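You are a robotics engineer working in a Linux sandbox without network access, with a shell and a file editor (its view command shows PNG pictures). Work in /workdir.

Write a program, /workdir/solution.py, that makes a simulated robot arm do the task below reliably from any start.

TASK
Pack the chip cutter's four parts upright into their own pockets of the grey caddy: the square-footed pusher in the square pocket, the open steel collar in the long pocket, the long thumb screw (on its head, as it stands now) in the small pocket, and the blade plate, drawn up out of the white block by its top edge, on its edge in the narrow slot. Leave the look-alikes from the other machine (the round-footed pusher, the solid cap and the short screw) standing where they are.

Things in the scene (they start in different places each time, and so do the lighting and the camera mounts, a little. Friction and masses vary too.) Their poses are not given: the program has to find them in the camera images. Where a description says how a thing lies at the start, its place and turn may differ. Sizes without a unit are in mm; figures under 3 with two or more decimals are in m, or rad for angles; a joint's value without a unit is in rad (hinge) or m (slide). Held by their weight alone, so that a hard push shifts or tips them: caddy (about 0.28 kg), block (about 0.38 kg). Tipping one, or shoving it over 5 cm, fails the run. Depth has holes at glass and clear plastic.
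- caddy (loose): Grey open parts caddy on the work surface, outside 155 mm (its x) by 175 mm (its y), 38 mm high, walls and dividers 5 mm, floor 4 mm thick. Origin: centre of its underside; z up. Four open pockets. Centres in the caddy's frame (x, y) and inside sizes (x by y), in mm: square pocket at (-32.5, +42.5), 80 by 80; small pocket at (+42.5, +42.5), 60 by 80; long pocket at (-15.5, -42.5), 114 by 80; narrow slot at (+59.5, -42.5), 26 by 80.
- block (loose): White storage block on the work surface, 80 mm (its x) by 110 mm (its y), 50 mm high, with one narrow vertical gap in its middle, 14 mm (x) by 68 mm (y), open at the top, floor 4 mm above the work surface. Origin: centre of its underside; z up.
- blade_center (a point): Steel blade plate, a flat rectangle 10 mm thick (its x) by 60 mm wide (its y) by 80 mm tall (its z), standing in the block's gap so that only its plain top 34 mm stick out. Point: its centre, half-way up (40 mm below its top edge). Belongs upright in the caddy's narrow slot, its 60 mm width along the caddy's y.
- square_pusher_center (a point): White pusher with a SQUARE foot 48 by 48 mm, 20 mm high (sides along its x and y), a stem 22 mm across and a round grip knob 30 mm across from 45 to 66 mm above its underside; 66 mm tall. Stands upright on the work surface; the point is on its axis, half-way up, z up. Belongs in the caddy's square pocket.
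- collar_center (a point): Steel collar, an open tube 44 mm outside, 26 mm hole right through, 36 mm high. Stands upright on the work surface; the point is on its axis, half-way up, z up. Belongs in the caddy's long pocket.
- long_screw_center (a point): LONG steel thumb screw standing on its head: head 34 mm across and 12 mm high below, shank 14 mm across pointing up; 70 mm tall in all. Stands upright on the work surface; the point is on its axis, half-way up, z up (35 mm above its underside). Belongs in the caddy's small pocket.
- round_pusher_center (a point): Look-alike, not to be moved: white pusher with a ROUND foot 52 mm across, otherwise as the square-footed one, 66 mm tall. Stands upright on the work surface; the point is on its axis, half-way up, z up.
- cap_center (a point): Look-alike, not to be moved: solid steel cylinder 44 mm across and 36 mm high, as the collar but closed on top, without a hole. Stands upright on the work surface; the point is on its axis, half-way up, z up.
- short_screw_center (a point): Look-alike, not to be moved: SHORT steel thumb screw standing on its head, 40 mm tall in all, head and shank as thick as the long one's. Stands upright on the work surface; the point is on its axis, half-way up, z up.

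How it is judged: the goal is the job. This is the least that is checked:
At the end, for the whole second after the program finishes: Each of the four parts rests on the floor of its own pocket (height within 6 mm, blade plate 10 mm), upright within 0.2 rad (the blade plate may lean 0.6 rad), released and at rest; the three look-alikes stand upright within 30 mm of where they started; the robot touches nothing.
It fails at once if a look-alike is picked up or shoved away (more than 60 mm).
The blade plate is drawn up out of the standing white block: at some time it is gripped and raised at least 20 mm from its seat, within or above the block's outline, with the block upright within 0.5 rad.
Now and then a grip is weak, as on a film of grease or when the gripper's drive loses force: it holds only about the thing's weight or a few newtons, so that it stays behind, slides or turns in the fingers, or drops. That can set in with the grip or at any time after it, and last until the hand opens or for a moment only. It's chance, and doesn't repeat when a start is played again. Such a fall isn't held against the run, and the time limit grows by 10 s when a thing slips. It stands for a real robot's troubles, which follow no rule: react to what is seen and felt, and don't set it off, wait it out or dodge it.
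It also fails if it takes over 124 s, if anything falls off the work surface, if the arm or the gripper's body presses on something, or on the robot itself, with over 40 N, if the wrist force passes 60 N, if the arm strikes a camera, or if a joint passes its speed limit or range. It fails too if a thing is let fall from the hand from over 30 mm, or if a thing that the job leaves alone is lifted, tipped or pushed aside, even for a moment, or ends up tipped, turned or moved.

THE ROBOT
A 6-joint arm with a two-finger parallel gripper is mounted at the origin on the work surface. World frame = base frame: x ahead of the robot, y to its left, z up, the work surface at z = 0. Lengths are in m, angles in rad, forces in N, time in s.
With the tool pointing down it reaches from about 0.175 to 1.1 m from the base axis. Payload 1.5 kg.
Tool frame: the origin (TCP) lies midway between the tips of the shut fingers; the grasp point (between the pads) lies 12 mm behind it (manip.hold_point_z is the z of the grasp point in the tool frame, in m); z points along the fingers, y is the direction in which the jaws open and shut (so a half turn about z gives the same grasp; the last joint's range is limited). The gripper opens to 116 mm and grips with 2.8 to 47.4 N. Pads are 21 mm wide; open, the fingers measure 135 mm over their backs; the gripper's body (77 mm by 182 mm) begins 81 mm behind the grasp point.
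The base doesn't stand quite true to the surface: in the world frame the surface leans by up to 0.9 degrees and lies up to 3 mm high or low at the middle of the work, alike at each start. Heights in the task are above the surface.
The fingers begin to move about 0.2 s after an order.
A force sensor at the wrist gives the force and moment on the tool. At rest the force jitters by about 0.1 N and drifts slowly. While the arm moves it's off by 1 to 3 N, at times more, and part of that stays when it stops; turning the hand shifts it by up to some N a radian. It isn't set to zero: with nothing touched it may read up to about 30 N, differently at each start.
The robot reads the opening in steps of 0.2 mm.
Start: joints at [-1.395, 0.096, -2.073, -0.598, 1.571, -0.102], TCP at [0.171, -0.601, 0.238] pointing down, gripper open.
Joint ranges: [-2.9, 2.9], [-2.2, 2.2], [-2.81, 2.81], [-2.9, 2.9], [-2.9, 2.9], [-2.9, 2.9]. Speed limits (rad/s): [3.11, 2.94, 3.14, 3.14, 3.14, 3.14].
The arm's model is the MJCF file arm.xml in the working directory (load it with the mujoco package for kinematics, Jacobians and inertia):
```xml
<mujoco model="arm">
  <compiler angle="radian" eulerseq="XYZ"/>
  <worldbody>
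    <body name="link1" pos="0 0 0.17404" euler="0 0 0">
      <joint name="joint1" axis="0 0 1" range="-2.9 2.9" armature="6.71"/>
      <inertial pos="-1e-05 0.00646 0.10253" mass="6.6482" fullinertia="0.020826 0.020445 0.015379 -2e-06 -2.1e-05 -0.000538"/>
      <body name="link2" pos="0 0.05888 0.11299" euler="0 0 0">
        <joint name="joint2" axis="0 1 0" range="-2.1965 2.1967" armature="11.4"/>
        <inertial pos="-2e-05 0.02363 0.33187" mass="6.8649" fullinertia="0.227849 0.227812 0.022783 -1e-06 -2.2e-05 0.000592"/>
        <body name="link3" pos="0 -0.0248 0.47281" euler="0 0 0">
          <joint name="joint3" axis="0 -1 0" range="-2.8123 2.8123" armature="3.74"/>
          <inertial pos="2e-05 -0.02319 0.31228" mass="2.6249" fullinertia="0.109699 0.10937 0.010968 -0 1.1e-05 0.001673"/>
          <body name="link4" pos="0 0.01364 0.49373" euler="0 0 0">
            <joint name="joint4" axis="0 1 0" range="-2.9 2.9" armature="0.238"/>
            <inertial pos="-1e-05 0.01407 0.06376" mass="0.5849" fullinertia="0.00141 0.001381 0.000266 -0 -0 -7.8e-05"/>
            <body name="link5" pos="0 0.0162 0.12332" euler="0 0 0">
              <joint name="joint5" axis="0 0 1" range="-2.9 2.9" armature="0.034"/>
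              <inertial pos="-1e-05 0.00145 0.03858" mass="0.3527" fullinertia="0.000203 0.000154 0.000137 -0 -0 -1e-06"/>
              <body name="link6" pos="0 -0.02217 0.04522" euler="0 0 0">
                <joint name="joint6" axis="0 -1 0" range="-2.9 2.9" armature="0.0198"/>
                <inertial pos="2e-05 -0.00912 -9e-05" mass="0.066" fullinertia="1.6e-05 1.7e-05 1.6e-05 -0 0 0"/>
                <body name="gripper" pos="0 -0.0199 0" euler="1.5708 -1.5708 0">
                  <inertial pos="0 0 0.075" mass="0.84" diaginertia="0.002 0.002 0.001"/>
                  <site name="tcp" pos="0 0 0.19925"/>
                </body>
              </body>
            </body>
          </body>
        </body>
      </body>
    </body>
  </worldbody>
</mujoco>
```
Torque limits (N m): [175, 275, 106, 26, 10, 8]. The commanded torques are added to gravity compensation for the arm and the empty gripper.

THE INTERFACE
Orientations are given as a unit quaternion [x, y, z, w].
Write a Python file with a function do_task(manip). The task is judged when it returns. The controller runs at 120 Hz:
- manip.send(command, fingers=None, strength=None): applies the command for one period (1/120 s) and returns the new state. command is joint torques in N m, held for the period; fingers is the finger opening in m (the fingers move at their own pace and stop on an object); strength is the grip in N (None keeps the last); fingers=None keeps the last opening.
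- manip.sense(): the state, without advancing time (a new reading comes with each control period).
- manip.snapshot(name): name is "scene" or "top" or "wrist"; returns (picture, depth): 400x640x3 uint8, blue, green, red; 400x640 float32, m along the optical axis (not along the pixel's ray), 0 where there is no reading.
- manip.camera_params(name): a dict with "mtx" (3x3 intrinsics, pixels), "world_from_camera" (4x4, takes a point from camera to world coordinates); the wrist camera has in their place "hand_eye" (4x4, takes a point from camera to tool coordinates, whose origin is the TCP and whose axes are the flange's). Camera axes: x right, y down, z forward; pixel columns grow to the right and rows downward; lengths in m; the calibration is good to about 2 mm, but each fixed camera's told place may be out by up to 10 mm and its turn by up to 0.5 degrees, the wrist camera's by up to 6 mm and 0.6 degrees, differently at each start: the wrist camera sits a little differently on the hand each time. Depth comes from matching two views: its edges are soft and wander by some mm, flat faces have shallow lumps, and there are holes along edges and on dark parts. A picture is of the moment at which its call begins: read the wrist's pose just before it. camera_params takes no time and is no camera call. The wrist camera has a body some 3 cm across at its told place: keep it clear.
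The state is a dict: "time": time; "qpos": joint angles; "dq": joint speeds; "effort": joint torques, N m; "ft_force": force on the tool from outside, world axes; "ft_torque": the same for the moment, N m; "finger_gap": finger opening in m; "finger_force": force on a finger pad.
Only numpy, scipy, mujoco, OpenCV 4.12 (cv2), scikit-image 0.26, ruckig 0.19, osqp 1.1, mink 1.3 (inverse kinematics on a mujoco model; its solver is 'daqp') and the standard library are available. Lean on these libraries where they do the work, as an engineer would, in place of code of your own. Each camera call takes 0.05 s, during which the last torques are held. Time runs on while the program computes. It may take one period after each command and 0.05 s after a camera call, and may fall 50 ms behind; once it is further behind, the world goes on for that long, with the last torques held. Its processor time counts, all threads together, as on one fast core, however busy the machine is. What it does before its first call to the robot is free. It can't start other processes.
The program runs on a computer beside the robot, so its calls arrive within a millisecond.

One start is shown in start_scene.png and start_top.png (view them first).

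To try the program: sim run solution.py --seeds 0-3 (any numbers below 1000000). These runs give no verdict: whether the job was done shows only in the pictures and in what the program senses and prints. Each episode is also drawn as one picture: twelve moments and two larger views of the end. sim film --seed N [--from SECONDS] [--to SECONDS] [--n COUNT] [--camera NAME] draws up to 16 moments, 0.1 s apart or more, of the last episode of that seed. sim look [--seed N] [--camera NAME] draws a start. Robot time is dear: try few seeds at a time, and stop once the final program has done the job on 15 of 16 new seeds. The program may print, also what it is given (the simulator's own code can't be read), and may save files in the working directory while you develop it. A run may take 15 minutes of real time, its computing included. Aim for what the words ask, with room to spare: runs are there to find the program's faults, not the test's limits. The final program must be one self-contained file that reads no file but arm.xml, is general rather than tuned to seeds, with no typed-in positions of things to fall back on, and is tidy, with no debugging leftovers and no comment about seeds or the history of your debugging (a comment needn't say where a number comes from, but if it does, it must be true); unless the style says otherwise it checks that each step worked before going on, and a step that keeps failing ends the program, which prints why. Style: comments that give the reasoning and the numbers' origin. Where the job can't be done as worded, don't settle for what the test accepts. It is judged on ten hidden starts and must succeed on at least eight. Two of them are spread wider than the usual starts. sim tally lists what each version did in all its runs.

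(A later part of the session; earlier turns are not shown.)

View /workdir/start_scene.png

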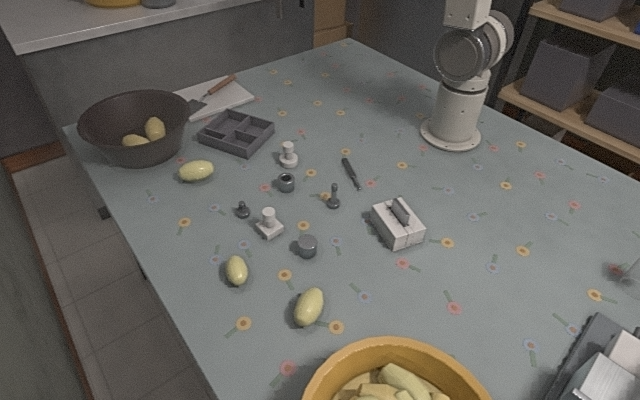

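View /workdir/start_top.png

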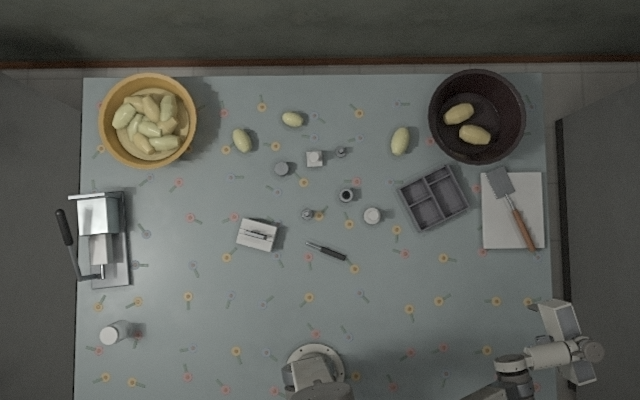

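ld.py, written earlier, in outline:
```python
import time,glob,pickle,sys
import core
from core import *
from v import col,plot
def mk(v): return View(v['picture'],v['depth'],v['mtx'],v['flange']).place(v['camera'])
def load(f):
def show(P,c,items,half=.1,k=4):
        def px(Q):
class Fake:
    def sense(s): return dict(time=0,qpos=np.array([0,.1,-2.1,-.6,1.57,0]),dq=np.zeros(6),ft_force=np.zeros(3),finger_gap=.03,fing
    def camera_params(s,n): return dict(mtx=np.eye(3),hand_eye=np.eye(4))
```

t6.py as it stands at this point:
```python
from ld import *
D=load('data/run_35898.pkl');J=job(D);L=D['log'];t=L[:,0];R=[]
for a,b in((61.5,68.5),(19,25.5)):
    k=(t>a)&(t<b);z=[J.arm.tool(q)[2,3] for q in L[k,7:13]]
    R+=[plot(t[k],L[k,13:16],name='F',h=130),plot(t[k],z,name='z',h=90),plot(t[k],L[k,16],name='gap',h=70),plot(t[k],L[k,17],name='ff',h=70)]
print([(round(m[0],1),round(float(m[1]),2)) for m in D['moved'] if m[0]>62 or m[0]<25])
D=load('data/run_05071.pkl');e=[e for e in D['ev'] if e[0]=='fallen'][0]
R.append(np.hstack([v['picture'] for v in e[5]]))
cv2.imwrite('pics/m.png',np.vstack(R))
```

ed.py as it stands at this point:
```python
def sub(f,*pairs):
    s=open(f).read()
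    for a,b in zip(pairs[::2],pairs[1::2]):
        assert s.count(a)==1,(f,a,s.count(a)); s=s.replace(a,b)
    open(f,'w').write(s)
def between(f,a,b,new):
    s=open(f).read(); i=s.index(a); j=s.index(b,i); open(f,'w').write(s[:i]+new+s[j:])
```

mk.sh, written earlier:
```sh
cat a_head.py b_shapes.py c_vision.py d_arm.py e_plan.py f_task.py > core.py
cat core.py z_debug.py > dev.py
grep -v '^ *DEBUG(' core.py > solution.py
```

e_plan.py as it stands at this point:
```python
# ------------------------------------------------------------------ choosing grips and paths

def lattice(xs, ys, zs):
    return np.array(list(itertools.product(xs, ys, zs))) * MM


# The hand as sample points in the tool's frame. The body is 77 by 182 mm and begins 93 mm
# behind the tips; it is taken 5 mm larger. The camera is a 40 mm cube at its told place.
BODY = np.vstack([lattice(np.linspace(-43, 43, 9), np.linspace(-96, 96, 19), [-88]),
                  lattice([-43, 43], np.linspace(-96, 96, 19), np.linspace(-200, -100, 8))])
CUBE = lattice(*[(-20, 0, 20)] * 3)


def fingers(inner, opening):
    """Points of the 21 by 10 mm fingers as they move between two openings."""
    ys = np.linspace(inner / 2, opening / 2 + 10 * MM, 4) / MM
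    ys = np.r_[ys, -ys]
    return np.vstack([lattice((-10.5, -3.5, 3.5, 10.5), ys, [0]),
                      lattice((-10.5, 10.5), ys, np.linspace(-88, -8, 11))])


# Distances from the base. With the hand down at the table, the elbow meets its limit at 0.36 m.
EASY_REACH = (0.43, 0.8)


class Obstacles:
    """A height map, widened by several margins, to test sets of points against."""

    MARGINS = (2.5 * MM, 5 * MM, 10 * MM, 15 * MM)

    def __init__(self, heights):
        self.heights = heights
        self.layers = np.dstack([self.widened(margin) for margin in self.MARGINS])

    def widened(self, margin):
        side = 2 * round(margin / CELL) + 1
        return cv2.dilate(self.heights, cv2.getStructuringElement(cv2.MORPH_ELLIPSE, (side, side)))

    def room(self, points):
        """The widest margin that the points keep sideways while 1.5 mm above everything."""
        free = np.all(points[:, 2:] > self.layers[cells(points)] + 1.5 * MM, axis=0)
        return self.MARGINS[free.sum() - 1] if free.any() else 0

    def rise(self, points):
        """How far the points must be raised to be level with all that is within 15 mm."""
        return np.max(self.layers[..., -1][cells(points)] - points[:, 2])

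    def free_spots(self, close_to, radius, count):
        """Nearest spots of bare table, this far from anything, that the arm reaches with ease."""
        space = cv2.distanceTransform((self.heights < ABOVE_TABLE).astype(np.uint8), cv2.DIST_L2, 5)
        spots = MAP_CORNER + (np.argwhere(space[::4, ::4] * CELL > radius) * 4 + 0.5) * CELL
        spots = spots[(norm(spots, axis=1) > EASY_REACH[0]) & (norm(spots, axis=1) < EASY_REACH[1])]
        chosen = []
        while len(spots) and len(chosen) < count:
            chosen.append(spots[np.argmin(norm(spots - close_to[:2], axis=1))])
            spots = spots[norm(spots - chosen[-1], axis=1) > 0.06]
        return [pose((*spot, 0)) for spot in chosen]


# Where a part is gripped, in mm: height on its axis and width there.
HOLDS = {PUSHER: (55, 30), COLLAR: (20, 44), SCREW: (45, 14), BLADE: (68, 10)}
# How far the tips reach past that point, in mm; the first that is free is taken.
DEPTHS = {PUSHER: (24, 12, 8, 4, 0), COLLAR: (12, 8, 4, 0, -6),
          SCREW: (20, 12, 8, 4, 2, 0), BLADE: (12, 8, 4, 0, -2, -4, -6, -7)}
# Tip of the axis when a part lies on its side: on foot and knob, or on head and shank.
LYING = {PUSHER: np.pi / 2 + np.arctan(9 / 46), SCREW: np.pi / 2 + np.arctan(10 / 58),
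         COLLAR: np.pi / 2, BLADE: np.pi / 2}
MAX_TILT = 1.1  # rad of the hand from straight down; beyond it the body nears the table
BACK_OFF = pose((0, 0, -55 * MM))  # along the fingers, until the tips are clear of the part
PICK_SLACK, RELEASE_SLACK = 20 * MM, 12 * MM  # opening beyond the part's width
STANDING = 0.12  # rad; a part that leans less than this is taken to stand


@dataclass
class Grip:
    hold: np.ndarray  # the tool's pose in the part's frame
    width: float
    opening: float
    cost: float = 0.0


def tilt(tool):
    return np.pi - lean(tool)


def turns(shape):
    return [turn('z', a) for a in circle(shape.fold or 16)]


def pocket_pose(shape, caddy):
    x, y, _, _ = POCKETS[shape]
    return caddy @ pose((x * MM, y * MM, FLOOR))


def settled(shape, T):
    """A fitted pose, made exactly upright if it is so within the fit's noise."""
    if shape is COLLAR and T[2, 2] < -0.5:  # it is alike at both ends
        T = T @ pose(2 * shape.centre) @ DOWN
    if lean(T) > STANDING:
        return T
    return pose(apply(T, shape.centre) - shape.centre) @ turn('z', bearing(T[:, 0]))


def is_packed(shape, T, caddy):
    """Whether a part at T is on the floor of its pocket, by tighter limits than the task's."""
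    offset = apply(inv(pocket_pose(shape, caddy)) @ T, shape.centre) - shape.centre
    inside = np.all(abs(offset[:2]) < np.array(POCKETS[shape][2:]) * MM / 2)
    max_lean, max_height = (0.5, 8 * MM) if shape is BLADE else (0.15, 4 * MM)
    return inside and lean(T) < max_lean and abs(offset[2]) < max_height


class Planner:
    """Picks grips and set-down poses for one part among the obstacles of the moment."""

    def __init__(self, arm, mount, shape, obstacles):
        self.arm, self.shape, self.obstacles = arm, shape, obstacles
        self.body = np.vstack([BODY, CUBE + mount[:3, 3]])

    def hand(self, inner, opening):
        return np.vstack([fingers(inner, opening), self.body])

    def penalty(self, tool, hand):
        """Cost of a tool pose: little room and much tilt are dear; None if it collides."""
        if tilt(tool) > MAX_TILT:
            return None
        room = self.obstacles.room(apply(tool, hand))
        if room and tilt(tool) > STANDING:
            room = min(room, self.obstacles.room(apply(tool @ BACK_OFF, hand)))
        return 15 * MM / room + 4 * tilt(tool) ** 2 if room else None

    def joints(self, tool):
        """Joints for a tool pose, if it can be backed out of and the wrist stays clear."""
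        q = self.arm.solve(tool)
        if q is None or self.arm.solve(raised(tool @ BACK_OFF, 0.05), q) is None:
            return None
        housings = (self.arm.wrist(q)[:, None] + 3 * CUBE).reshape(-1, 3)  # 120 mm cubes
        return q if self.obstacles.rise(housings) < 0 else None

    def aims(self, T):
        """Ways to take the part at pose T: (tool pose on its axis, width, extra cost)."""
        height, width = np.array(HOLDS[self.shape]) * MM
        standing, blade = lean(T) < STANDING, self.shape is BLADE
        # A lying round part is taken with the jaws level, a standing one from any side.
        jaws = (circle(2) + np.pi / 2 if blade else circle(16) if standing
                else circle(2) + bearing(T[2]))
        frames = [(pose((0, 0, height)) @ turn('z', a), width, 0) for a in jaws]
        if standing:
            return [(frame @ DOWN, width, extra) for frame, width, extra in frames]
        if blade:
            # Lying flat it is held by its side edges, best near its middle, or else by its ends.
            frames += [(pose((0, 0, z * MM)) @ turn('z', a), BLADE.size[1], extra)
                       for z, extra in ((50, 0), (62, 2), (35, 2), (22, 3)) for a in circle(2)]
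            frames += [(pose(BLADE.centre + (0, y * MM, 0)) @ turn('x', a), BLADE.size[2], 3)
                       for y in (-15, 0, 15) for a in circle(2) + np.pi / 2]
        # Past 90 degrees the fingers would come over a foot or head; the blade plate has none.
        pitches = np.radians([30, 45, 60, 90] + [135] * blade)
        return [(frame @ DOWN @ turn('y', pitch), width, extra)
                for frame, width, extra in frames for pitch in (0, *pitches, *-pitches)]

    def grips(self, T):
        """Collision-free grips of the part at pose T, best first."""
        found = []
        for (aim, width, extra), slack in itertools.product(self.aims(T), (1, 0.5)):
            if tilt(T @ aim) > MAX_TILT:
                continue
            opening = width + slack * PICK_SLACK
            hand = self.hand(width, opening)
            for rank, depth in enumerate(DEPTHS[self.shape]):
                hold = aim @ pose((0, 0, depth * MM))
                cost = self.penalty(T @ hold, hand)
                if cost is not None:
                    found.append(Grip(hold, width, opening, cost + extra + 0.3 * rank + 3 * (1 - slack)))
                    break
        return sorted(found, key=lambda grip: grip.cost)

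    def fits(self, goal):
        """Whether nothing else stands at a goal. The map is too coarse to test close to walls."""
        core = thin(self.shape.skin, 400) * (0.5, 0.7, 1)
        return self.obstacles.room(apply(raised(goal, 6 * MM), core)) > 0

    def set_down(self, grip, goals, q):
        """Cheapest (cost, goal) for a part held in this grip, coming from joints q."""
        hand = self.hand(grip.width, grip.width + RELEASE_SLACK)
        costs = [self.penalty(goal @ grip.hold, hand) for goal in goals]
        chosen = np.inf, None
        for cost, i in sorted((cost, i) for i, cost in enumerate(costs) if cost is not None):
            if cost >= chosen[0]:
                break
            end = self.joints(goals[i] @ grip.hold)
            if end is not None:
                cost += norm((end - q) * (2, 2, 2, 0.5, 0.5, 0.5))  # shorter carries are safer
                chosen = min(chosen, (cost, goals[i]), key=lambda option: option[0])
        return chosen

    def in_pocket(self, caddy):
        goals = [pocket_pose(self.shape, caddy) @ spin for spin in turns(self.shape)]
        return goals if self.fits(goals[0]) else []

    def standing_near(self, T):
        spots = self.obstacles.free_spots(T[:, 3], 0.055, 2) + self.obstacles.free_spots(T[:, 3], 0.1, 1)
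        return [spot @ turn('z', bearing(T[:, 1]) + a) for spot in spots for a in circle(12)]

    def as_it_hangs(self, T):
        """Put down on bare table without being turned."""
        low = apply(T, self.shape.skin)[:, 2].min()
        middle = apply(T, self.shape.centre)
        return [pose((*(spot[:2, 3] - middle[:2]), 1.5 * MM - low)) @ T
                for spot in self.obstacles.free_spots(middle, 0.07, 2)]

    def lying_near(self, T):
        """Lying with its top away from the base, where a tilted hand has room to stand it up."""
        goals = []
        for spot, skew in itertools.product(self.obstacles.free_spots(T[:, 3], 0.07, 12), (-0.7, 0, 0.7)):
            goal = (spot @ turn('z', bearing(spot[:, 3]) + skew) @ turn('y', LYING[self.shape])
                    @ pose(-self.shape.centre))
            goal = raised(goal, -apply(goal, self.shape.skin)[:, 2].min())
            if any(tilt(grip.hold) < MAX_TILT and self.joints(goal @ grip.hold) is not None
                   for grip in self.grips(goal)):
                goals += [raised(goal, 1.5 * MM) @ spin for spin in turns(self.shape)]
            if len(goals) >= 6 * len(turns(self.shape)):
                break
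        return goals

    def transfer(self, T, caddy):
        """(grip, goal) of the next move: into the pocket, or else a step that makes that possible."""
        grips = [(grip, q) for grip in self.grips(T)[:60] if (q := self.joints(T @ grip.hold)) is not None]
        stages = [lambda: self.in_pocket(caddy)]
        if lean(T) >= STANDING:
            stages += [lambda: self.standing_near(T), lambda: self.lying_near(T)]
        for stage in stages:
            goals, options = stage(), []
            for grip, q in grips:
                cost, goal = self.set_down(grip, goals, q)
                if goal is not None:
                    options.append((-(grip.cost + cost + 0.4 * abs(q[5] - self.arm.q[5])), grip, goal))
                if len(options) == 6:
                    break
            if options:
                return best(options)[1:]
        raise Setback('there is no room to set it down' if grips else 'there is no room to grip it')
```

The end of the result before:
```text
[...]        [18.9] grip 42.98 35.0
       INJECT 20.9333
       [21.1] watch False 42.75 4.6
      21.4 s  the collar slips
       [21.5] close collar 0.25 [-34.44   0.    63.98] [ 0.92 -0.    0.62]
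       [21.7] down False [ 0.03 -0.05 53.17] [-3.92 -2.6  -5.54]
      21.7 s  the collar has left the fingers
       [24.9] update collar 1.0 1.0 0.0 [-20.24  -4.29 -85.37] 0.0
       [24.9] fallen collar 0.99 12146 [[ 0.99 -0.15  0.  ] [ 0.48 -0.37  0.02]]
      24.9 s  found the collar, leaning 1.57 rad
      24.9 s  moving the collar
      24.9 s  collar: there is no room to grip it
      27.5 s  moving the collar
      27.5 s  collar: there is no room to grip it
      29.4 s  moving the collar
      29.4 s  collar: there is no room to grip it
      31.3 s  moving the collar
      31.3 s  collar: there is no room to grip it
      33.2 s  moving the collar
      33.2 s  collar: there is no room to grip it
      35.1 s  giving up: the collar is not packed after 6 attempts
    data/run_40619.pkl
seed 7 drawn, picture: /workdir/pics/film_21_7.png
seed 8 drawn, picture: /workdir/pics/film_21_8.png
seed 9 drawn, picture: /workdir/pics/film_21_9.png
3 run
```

```bash
cd /workdir; cat > t6.py <<'E'
from ld import *
R=[]
for f in ('15765','02051','40619'):
    D=load(f'data/run_{f}.pkl');e=[e for e in D['ev'] if e[0]=='fallen'][0]
    R.append(np.hstack([v['picture'] for v in e[5]]))
    print((inv(e[7]['caddy'])@e[4])[:3], apply(inv(e[7]['caddy'])@e[4],ALL[e[2]].centre)*1e3)
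cv2.imwrite('pics/m.png',np.vstack(R))
E
python t6.py
```

View /workdir/pics/m.png

```text
[[-0.89  0.36 -0.27  0.06]
 [-0.   -0.61 -0.79 -0.01]
 [-0.45 -0.71  0.55  0.03]] [ 46.56 -45.87  46.95]
[[ 0.   -0.02 -1.    0.01]
 [ 0.02 -1.    0.02 -0.02]
 [-1.   -0.02 -0.    0.03]] [ -5.81 -23.73  25.92]
[[-0.01  0.42  0.91 -0.06]
 [-0.04  0.91 -0.42 -0.03]
 [-1.   -0.04  0.    0.02]] [-43.64 -34.43  24.47]
```

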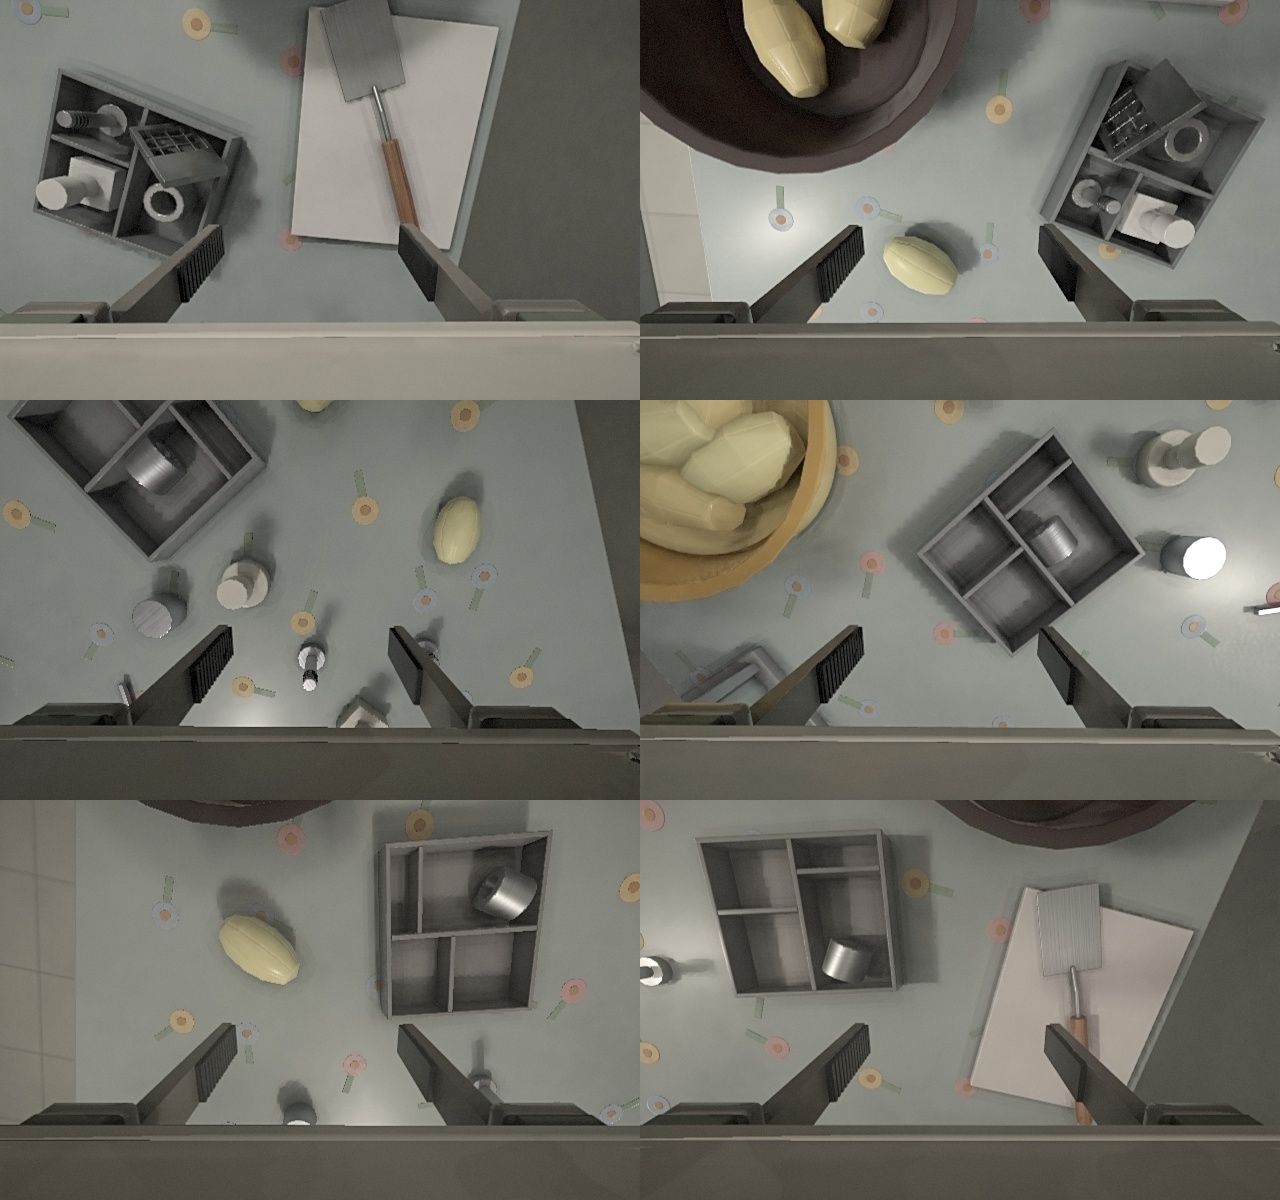

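```bash
cd /workdir; python - <<'E'
from ed import *
between('e_plan.py',"# Where a part is gripped","# Tip of the axis","""# Where a part can be gripped: height on its axis (mm), width there (mm), the way the jaws close
# (across a round place, or along an axis of the part), and an extra cost. A standing part is
# taken by the first; the others are for one that has fallen, perhaps against something.
HOLDS = {COLLAR: [(20, 44, 'round', 0), (18, 36, 'z', 1)],
         PUSHER: [(55, 30, 'round', 0), (10, 48, 'x', 2), (10, 48, 'y', 2)],
         SCREW: [(45, 14, 'round', 0), (58, 14, 'round', 2), (6, 34, 'round', 2)],
         BLADE: [(68, 10, 'x', 0), (50, 60, 'y', 0), (62, 60, 'y', 2), (35, 60, 'y', 2),
                 (22, 60, 'y', 3), (40, 80, 'z', 3), (12, 10, 'x', 3)]}
# How far the tips may pass that point, mm. On a standing part they then stay 6 mm or more above
# the table, foot, head or block, and a long overlap gives time to react to a slip.
DEEPEST = {COLLAR: 12, PUSHER: 24, SCREW: 20, BLADE: 12}
""")
between('e_plan.py',"    def aims(self","    def fits(",'''    def aims(self, T):
        """Ways to take the part at pose T: (tool pose on its axis, width, extra cost)."""
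        standing = lean(T) < STANDING
        pitches = np.radians([0] if standing else [0, 30, -30, 45, -45, 60, -60, 90, -90, 135, -135, 180])
        for height, width, jaws, extra in HOLDS[self.shape][:1 if standing else None]:
            # A lying round part is taken with the jaws level, a standing one from any side.
            level = 0 if self.shape is BLADE else bearing(T[2])
            if jaws == 'z':
                frames = [turn('z', level) @ turn('x', a + np.pi / 2) for a in circle(2)]
            elif jaws == 'round':
                frames = [turn('z', a) for a in (circle(16) if standing else circle(2) + level)]
            else:
                frames = [turn('z', a + (jaws == 'x') * np.pi / 2) for a in circle(2)]
            for frame, pitch in itertools.product(frames, pitches):
                aim = pose((0, 0, height * MM)) @ frame @ DOWN @ turn('y', pitch)
                if tilt(T @ aim) < MAX_TILT:
                    yield aim, width * MM, extra

    def grips(self, T, aims):
        """Collision-free grips of the part at pose T, best first."""
        found = []
        for (aim, width, extra), slack in itertools.product(aims, (1, 0.5)):
            opening = width + slack * PICK_SLACK
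            hand = self.hand(width, opening)
            x, y, z = apply(inv(aim), self.shape.skin).T
            in_line = abs(x) < 10.5 * MM  # with the fingers
            in_the_way = z[in_line & (abs(y) > width / 2 + MM)].min(initial=1)
            contacts = [z[in_line & (abs(side * y - width / 2) < 0.6 * MM)] for side in (1, -1)]
            depth = min(DEEPEST[self.shape] * MM, in_the_way - 3 * MM)
            # Each skin point stands for 4 mm^2, and less than 40 mm^2 under a pad is no grip.
            while (overlap := min(np.sum(zs < depth) for zs in contacts)) >= 10:
                hold = aim @ pose((0, 0, depth))
                cost = self.penalty(T @ hold, hand)
                if cost is not None:
                    found.append(Grip(hold, width, opening, cost + extra + 40 / overlap + 3 * (1 - slack)))
                # Shallower grips are offered too, as they may suit the set-down better.
                depth -= MM if cost is None else 12 * MM
        return sorted(found, key=lambda grip: grip.cost)

''')
sub('e_plan.py',"""            if any(tilt(grip.hold) < MAX_TILT and self.joints(goal @ grip.hold) is not None
                   for grip in self.grips(goal)):
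""","""            aims = [aim for aim in self.aims(goal) if tilt(aim[0]) < MAX_TILT and aim[2] == 0]
            if any(self.joints(goal @ grip.hold) is not None for grip in self.grips(goal, aims)):
""","""        grips = [(grip, q) for grip in self.grips(T)[:60] if (q := self.joints(T @ grip.hold)) is not None]
""","""        grips = [(grip, q) for grip in self.grips(T, self.aims(T))
                 if (q := self.joints(T @ grip.hold)) is not None]
""")
E
sh mk.sh; cat > t5.py <<'E'
from ld import *
def chain(J,S,T):
    P=Planner(J.arm,J.mount,S,J.obstacles(S));seq='';ts=[];gs=[]
    for k in range(4):
        t=time.time()
        try: g,goal=P.transfer(T,J.poses[CADDY])
        except Setback as e: seq+='X';break
        finally: ts.append(time.time()-t)
        gs.append((round(g.width*1e3),(g.hold[:3,3]*1e3).round(),round(float(tilt(T@g.hold)),2),round(float(g.cost),1)))
        if is_packed(S,goal,J.poses[CADDY]): seq+='P';break
        seq+='S' if lean(goal)<.1 else 'L';T=raised(goal,-apply(goal,S.skin)[:,2].min())
    return seq,round(max(ts),2),gs
for f in ('15765','02051','40619'):
    D=load(f'data/run_{f}.pkl');J=job(D);e=[e for e in D['ev'] if e[0]=='fallen'][0]
    if f=='02051':
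        for S in POCKETS: print(chain(J,S,J.poses[S]))
    J.poses={ALL[k]:T for k,T in e[7].items()};print(chain(J,ALL[e[2]],e[4]))
J=job(D);rng=np.random.default_rng(0)
for S in POCKETS:
    O=J.obstacles(S);out=[]
    for i in range(14):
        spot=O.free_spots(np.array([rng.uniform(.4,.7),rng.uniform(-.3,.3)]),.045,1)[0]
        T=spot@turn('z',rng.uniform(0,7))@turn('y',LYING[S])@pose(-S.centre);T=raised(T,-apply(T,S.skin)[:,2].min())
        r=chain(J,S,T);out.append(r[:2])
        if i<2: print('   ',r)
    print(S.name,out)
E
python t5.py
```

```text
('P', 0.26, [(10, array([ 0.,  0., 68.]), 0.48, 2.4)])
('P', 0.07, [(44, array([ 0., -0.,  8.]), 0.0, 1.5)])
('P', 0.06, [(30, array([-0.,  0., 43.]), 0.0, 1.6)])
('P', 0.08, [(14, array([-0., -0., 25.]), 0.0, 1.4)])
('P', 0.01, [(10, array([-0.,  0., 56.]), 0.0, 1.3)])
('LP', 0.21, [(36, array([12.,  0., 18.]), 0.0, 4.8), (44, array([ 8., -0., 12.]), 0.79, 4.0)])
('LSP', 0.17, [(36, array([-16.,  -1.,  18.]), 0.0, 3.4), (44, array([ 8., -0., 12.]), 0.79, 4.0), (44, array([-0.,  0.,  8.]), 0.0, 1.5)])
    ('P', 0.09, [(44, array([-3.,  0., 25.]), 1.05, 12.1)])
    ('SP', 0.12, [(44, array([ 0.,  0., 20.]), 0.52, 3.2), (44, array([-0.,  0.,  8.]), 0.0, 1.5)])
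collar [('P', 0.09), ('SP', 0.12), ('SP', 0.11), ('SP', 0.1), ('LSP', 0.2), ('SP', 0.1), ('SP', 0.11), ('P', 0.09), ('SP', 0.11), ('P', 0.09), ('SP', 0.1), ('SP', 0.11), ('SP', 0.13), ('P', 0.09)]
    ('SP', 0.09, [(48, array([-12.,   0.,  17.]), 0.72, 6.5), (30, array([ 0.,  0., 43.]), 0.0, 1.6)])
    ('P', 0.08, [(30, array([ 9., -0., 50.]), 0.72, 6.1)])
square-footed pusher [('SP', 0.09), ('P', 0.08), ('P', 0.08), ('P', 0.07), ('P', 0.08), ('P', 0.08), ('P', 0.08), ('P', 0.08), ('LP', 0.21), ('P', 0.06), ('P', 0.07), ('P', 0.07), ('P', 0.08), ('P', 0.08)]
    ('LP', 0.19, [(14, array([ 7., -0., 45.]), 0.17, 2.3), (14, array([ 1., -0., 44.]), 0.96, 6.3)])
    ('LP', 0.24, [(14, array([ 7., -0., 45.]), 0.17, 2.3), (14, array([-2.,  0., 46.]), 0.69, 11.6)])
long screw [('LP', 0.19), ('LP', 0.24), ('LP', 0.39), ('LP', 0.31), ('P', 0.12), ('P', 0.11), ('LP', 0.24), ('P', 0.11), ('LP', 0.28), ('LP', 0.32), ('P', 0.12), ('LP', 0.28), ('LP', 0.21), ('P', 0.12)]
    ('P', 0.17, [(60, array([-4.,  0., 54.]), 0.79, 6.0)])
    ('P', 0.16, [(60, array([-3.,  0., 52.]), 0.52, 6.8)])
blade plate [('P', 0.17), ('P', 0.16), ('SP', 0.18), ('P', 0.15), ('SP', 0.17), ('P', 0.16), ('P', 0.16), ('P', 0.15), ('SP', 0.16), ('P', 0.17), ('SP', 0.18), ('SP', 0.16), ('P', 0.16), ('P', 0.16)]
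```

```bash
cd /workdir; python - <<'E'
from ed import *
between('e_plan.py',"        stages = [lambda","        raise Setback('there is no room",'''
        def options(goals, extra=0):
            plans = ((grip, q, *self.set_down(grip, goals, q)) for grip, q in grips)
            plans = itertools.islice((plan for plan in plans if plan[3] is not None), 6)
            return [(-(grip.cost + cost + extra + 0.4 * abs(q[5] - self.arm.q[5])), grip, goal)
                    for grip, q, cost, goal in plans]

        found = options(self.in_pocket(caddy))
        if lean(T) >= STANDING:
            # Standing it on the table first costs a further move, worth as much as a cramped grip.
            found = found + options(self.standing_near(T), 5) or options(self.lying_near(T))
        if found:
            return best(found)[1:]
''')
sub('e_plan.py',"""                    found.append(Grip(hold, width, opening, cost + extra + 40 / overlap + 3 * (1 - slack)))
""","""                    cost += extra + 40 / overlap - 10 * depth + 3 * (1 - slack)
                    found.append(Grip(hold, width, opening, cost))
""","""            if any(self.joints(goal @ grip.hold) is not None for grip in self.grips(goal, aims)):
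""","""            roomy = [grip for grip in self.grips(goal, aims) if grip.cost < 8]
            if any(self.joints(goal @ grip.hold) is not None for grip in roomy):
""","""            found = found + options(self.standing_near(T), 5) or options(self.lying_near(T))
""","""            found += options(self.standing_near(T), 5)
            found = found or options(self.lying_near(T))
""")
E
sh mk.sh; python t5.py | grep -v '^    ';  (cat dev.py z_inject.py; echo "_DROP={'collar':.11,'square-footed pusher':.13}") > inj.py; sim run inj.py --seeds 8-9
```

```text
('P', 0.34, [(10, array([ 0.,  0., 68.]), 0.48, 2.4)])
('P', 0.07, [(44, array([ 0., -0.,  8.]), 0.0, 1.3)])
('P', 0.06, [(30, array([-0.,  0., 43.]), 0.0, 1.5)])
('P', 0.08, [(14, array([-0., -0., 25.]), 0.0, 1.2)])
('P', 0.01, [(10, array([-0.,  0., 56.]), 0.0, 1.2)])
('LP', 0.21, [(36, array([12.,  0., 18.]), 0.0, 4.7), (44, array([ 8., -0., 12.]), 0.79, 3.9)])
('LSP', 0.17, [(36, array([-16.,  -1.,  18.]), 0.0, 3.6), (44, array([ 8., -0., 12.]), 0.79, 3.9), (44, array([-0.,  0.,  8.]), 0.0, 1.3)])
collar [('SP', 0.13), ('SP', 0.12), ('SP', 0.11), ('SP', 0.1), ('LSP', 0.21), ('SP', 0.1), ('SP', 0.12), ('P', 0.16), ('SP', 0.12), ('P', 0.13), ('SP', 0.1), ('SP', 0.11), ('SP', 0.14), ('SP', 0.15)]
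square-footed pusher [('SP', 0.09), ('P', 0.16), ('P', 0.18), ('P', 0.16), ('P', 0.16), ('P', 0.17), ('P', 0.18), ('P', 0.16), ('LP', 0.23), ('P', 0.15), ('P', 0.09), ('P', 0.17), ('P', 0.17), ('P', 0.16)]
long screw [('LP', 0.21), ('LP', 0.27), ('LP', 0.43), ('LP', 0.4), ('P', 0.2), ('P', 0.21), ('LP', 0.36), ('P', 0.19), ('LP', 0.31), ('LP', 0.34), ('P', 0.22), ('LP', 0.29), ('LP', 0.22), ('P', 0.24)]
blade plate [('P', 0.28), ('P', 0.22), ('SP', 0.18), ('P', 0.19), ('SP', 0.17), ('P', 0.22), ('P', 0.26), ('P', 0.21), ('SP', 0.16), ('P', 0.26), ('SP', 0.19), ('SP', 0.16), ('P', 0.24), ('P', 0.26)]
seed 8: ran (66.11 s, 4.58 s of it while the program computed)
  peaks (forces smoothed over 0.04 s; joint_speed as a share of its limit): {'wrist_N': 28.52, 'joint_speed': 0.7}
  printed:
       [10.4] calib [  1.86   2.56   1.41  -4.25  -6.15  -3.34 -12.3   -4.48] 27 6 [0.33 1.07 2.14]
       [16.1] touch -0.97 [481.25  21.26  -1.45]
      16.1 s  moving the collar
       [16.1] plan collar cost 1.35 open 64.0 hold [ 0. -0.  8.] tilts 0.0 0.0 goal [536.14 218.86   4.  ] 0.0
       [19.0] grip 43.65 35.0
       [19.1] watch False 42.75 8.95
      19.1 s  the collar slips
       [19.6] down False [-0.15  0.18 -4.04] [0.71 0.87 6.53]
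      23.1 s  moving the collar
       [23.1] plan collar cost 1.35 open 64.0 hold [-0. -0.  8.] tilts 0.0 0.0 goal [536.14 218.86   4.  ] 0.0
       [25.9] grip 43.88 35.0
       [30.3] down True [ 0.22  0.37 -0.63] [-1.12  0.08 15.47]
      32.2 s  moving the square-footed pusher
       [32.2] plan square-footed pusher cost 1.5 open 50.0 hold [-0.  0. 43.] tilts 0.0 0.0 goal [495.61 295.12   4.  ] 0.0
       [35.0] grip 29.25 35.0
       INJECT 37.7083
       [37.9] watch False 29.47 15.15
      38.1 s  the square-footed pusher slips
       [38.3] close square-footed pusher 0.95 [-3.11  0.   16.42] [0.04 0.   0.  ]
       [41.7] down True [0.87 0.66 0.22] [-0.68  0.1  18.65]
      45.1 s  moving the long screw
       [45.1] plan long screw cost 1.23 open 34.0 hold [ 0. -0. 25.] tilts 0.0 0.0 goal [567.69 317.03   4.  ] 0.0
       [47.9] grip 13.28 35.0
       [52.0] down True [ 0.18  0.25 -0.22] [-1.41 -0.26 17.6 ]
      54.2 s  moving the blade plate
       [54.2] plan blade plate cost 1.21 open 30.0 hold [-0.  0. 56.] tilts 0.0 0.0 goal [608.25 240.71   4.  ] 0.0
       [55.9] close blade plate 0.99 [2.72 0.02 0.  ] [-0.  0.  0.]
       [57.2] grip 9.9 34.92
       [62.6] down True [0.71 0.37 0.13] [-3.29 -0.27 18.95]
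      64.5 s  all four parts are seen standing in their pockets
    data/run_02051.pkl
seed 9: ran (97.92 s, 5.67 s of it while the program computed)
  peaks (forces smoothed over 0.04 s; joint_speed as a share of its limit): {'wrist_N': 26.28, 'joint_speed': 0.71}
  printed:
       [10.4] calib [  0.21  -2.22  -6.41  -2.1   -1.47  -0.33 -12.42  -4.65] 24 6 [0.31 1.19 2.17]
       [16.4] touch -4.06 [541.24 -48.73   2.8 ]
      16.4 s  moving the collar
       [16.4] plan collar cost 1.35 open 64.0 hold [ 0. -0.  8.] tilts 0.0 0.0 goal [ 530.39 -364.16    4.  ] 0.0
       [19.2] grip 43.88 35.0
       INJECT 21.1917
       [21.4] watch False 44.32 6.57
      21.6 s  the collar slips
       [21.8] close collar 0.21 [25.83  0.   27.86] [-0.93  0.    0.64]
       [22.0] down False [ 0.03 -0.01 53.17] [-4.04 -2.57 -5.82]
      22.0 s  the collar has left the fingers
       [25.2] update collar 1.0 1.0 0.0 [-1.31 -7.55 -8.19] 0.0
       [25.2] fallen collar 0.96 11896 [[ 0.43 -0.9  -0.  ] [ 0.53 -0.35  0.02]]
      25.2 s  found the collar, leaning 1.57 rad
      25.2 s  moving the collar
       [25.2] plan collar cost 7.72 open 64.0 hold [ 6.93  0.09 16.  ] tilts 0.53 1.05 goal [ 411.25 -378.75    0.  ] 0.0
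       [28.5] grip 43.88 34.98
       [32.5] down True [0.57 0.21 0.53] [-7.17 -1.81  6.37]
      34.9 s  moving the collar
       [34.9] plan collar cost 1.35 open 64.0 hold [ 0. -0.  8.] tilts 0.0 0.0 goal [ 531.1  -365.97    4.  ] 0.0
       [37.2] grip 42.75 35.0
       [40.4] down True [ 0.46 -0.02 -0.89] [-6.04 -1.3   4.13]
      42.3 s  moving the square-footed pusher
       [42.3] plan square-footed pusher cost 1.5 open 50.0 hold [ 0. -0. 43.] tilts 0.0 0.0 goal [ 489.82 -288.99    4.  ] 0.0
       [45.3] grip 29.25 35.0
       INJECT 47.4833
       [47.7] watch False 29.47 14.7
      47.9 s  the square-footed pusher slips
       [48.0] close square-footed pusher 0.97 [-3.15  0.   16.49] [-0.04 -0.    0.  ]
       [51.5] down True [ 1.07 -0.33  0.16] [-5.74 -4.01  6.61]
      55.2 s  moving the square-footed pusher
       [55.2] plan square-footed pusher cost 1.5 open 50.0 hold [ 0. -0. 43.] tilts 0.0 0.0 goal [ 491.3  -287.52    4.  ] 0.0
       [57.7] grip 29.25 35.0
       [60.9] down True [ 0.72 -0.43 -0.61] [-8.75  0.77  9.61]
      62.6 s  moving the long screw
       [62.6] plan long screw cost 1.23 open 34.0 hold [-0. -0. 25.] tilts 0.0 0.0 goal [ 561.8  -267.37    4.  ] 0.0
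       [65.3] grip 13.28 35.0
       [65.5] watch False 13.72 4.69
      65.5 s  the long screw slips
       [65.9] down False [-0.13  0.3  -4.09] [-4.13 -2.8  -6.2 ]
      69.7 s  moving the long screw
       [69.7] plan long screw cost 1.23 open 34.0 hold [ 0. -0. 25.] tilts 0.0 0.0 goal [ 561.42 -267.2     4.  ] 0.0
       [72.4] grip 13.28 35.0
       [72.5] watch False 13.72 8.14
      72.5 s  the long screw slips
       [73.0] down False [-0.1   0.28 -4.05] [-4.35 -2.84 -5.61]
      76.8 s  moving the long screw
       [76.8] plan long screw cost 1.23 open 34.0 hold [-0. -0. 25.] tilts 0.0 0.0 goal [ 561.37 -267.31    4.  ] 0.0
       [79.5] grip 13.28 35.0
       [82.9] down True [ 0.2  -0.06 -0.85] [-6.94 -1.01  3.  ]
      85.1 s  moving the blade plate
       [85.1] plan blade plate cost 1.21 open 30.0 hold [ 0. -0. 56.] tilts 0.0 0.0 goal [ 601.78 -344.15    4.  ] 0.0
       [86.9] close blade plate 0.68 [-1.8   2.35 -0.  ] [-0. -0.  0.]
       [88.3] grip 9.9 34.91
       [94.2] down True [ 0.69 -0.33  0.25] [-7.53 -0.16  6.58]
      96.1 s  all four parts are seen standing in their pockets
    data/run_40619.pkl
seed 8 drawn, picture: /workdir/pics/film_23_8.png
seed 9 drawn, picture: /workdir/pics/film_23_9.png
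2 run
```

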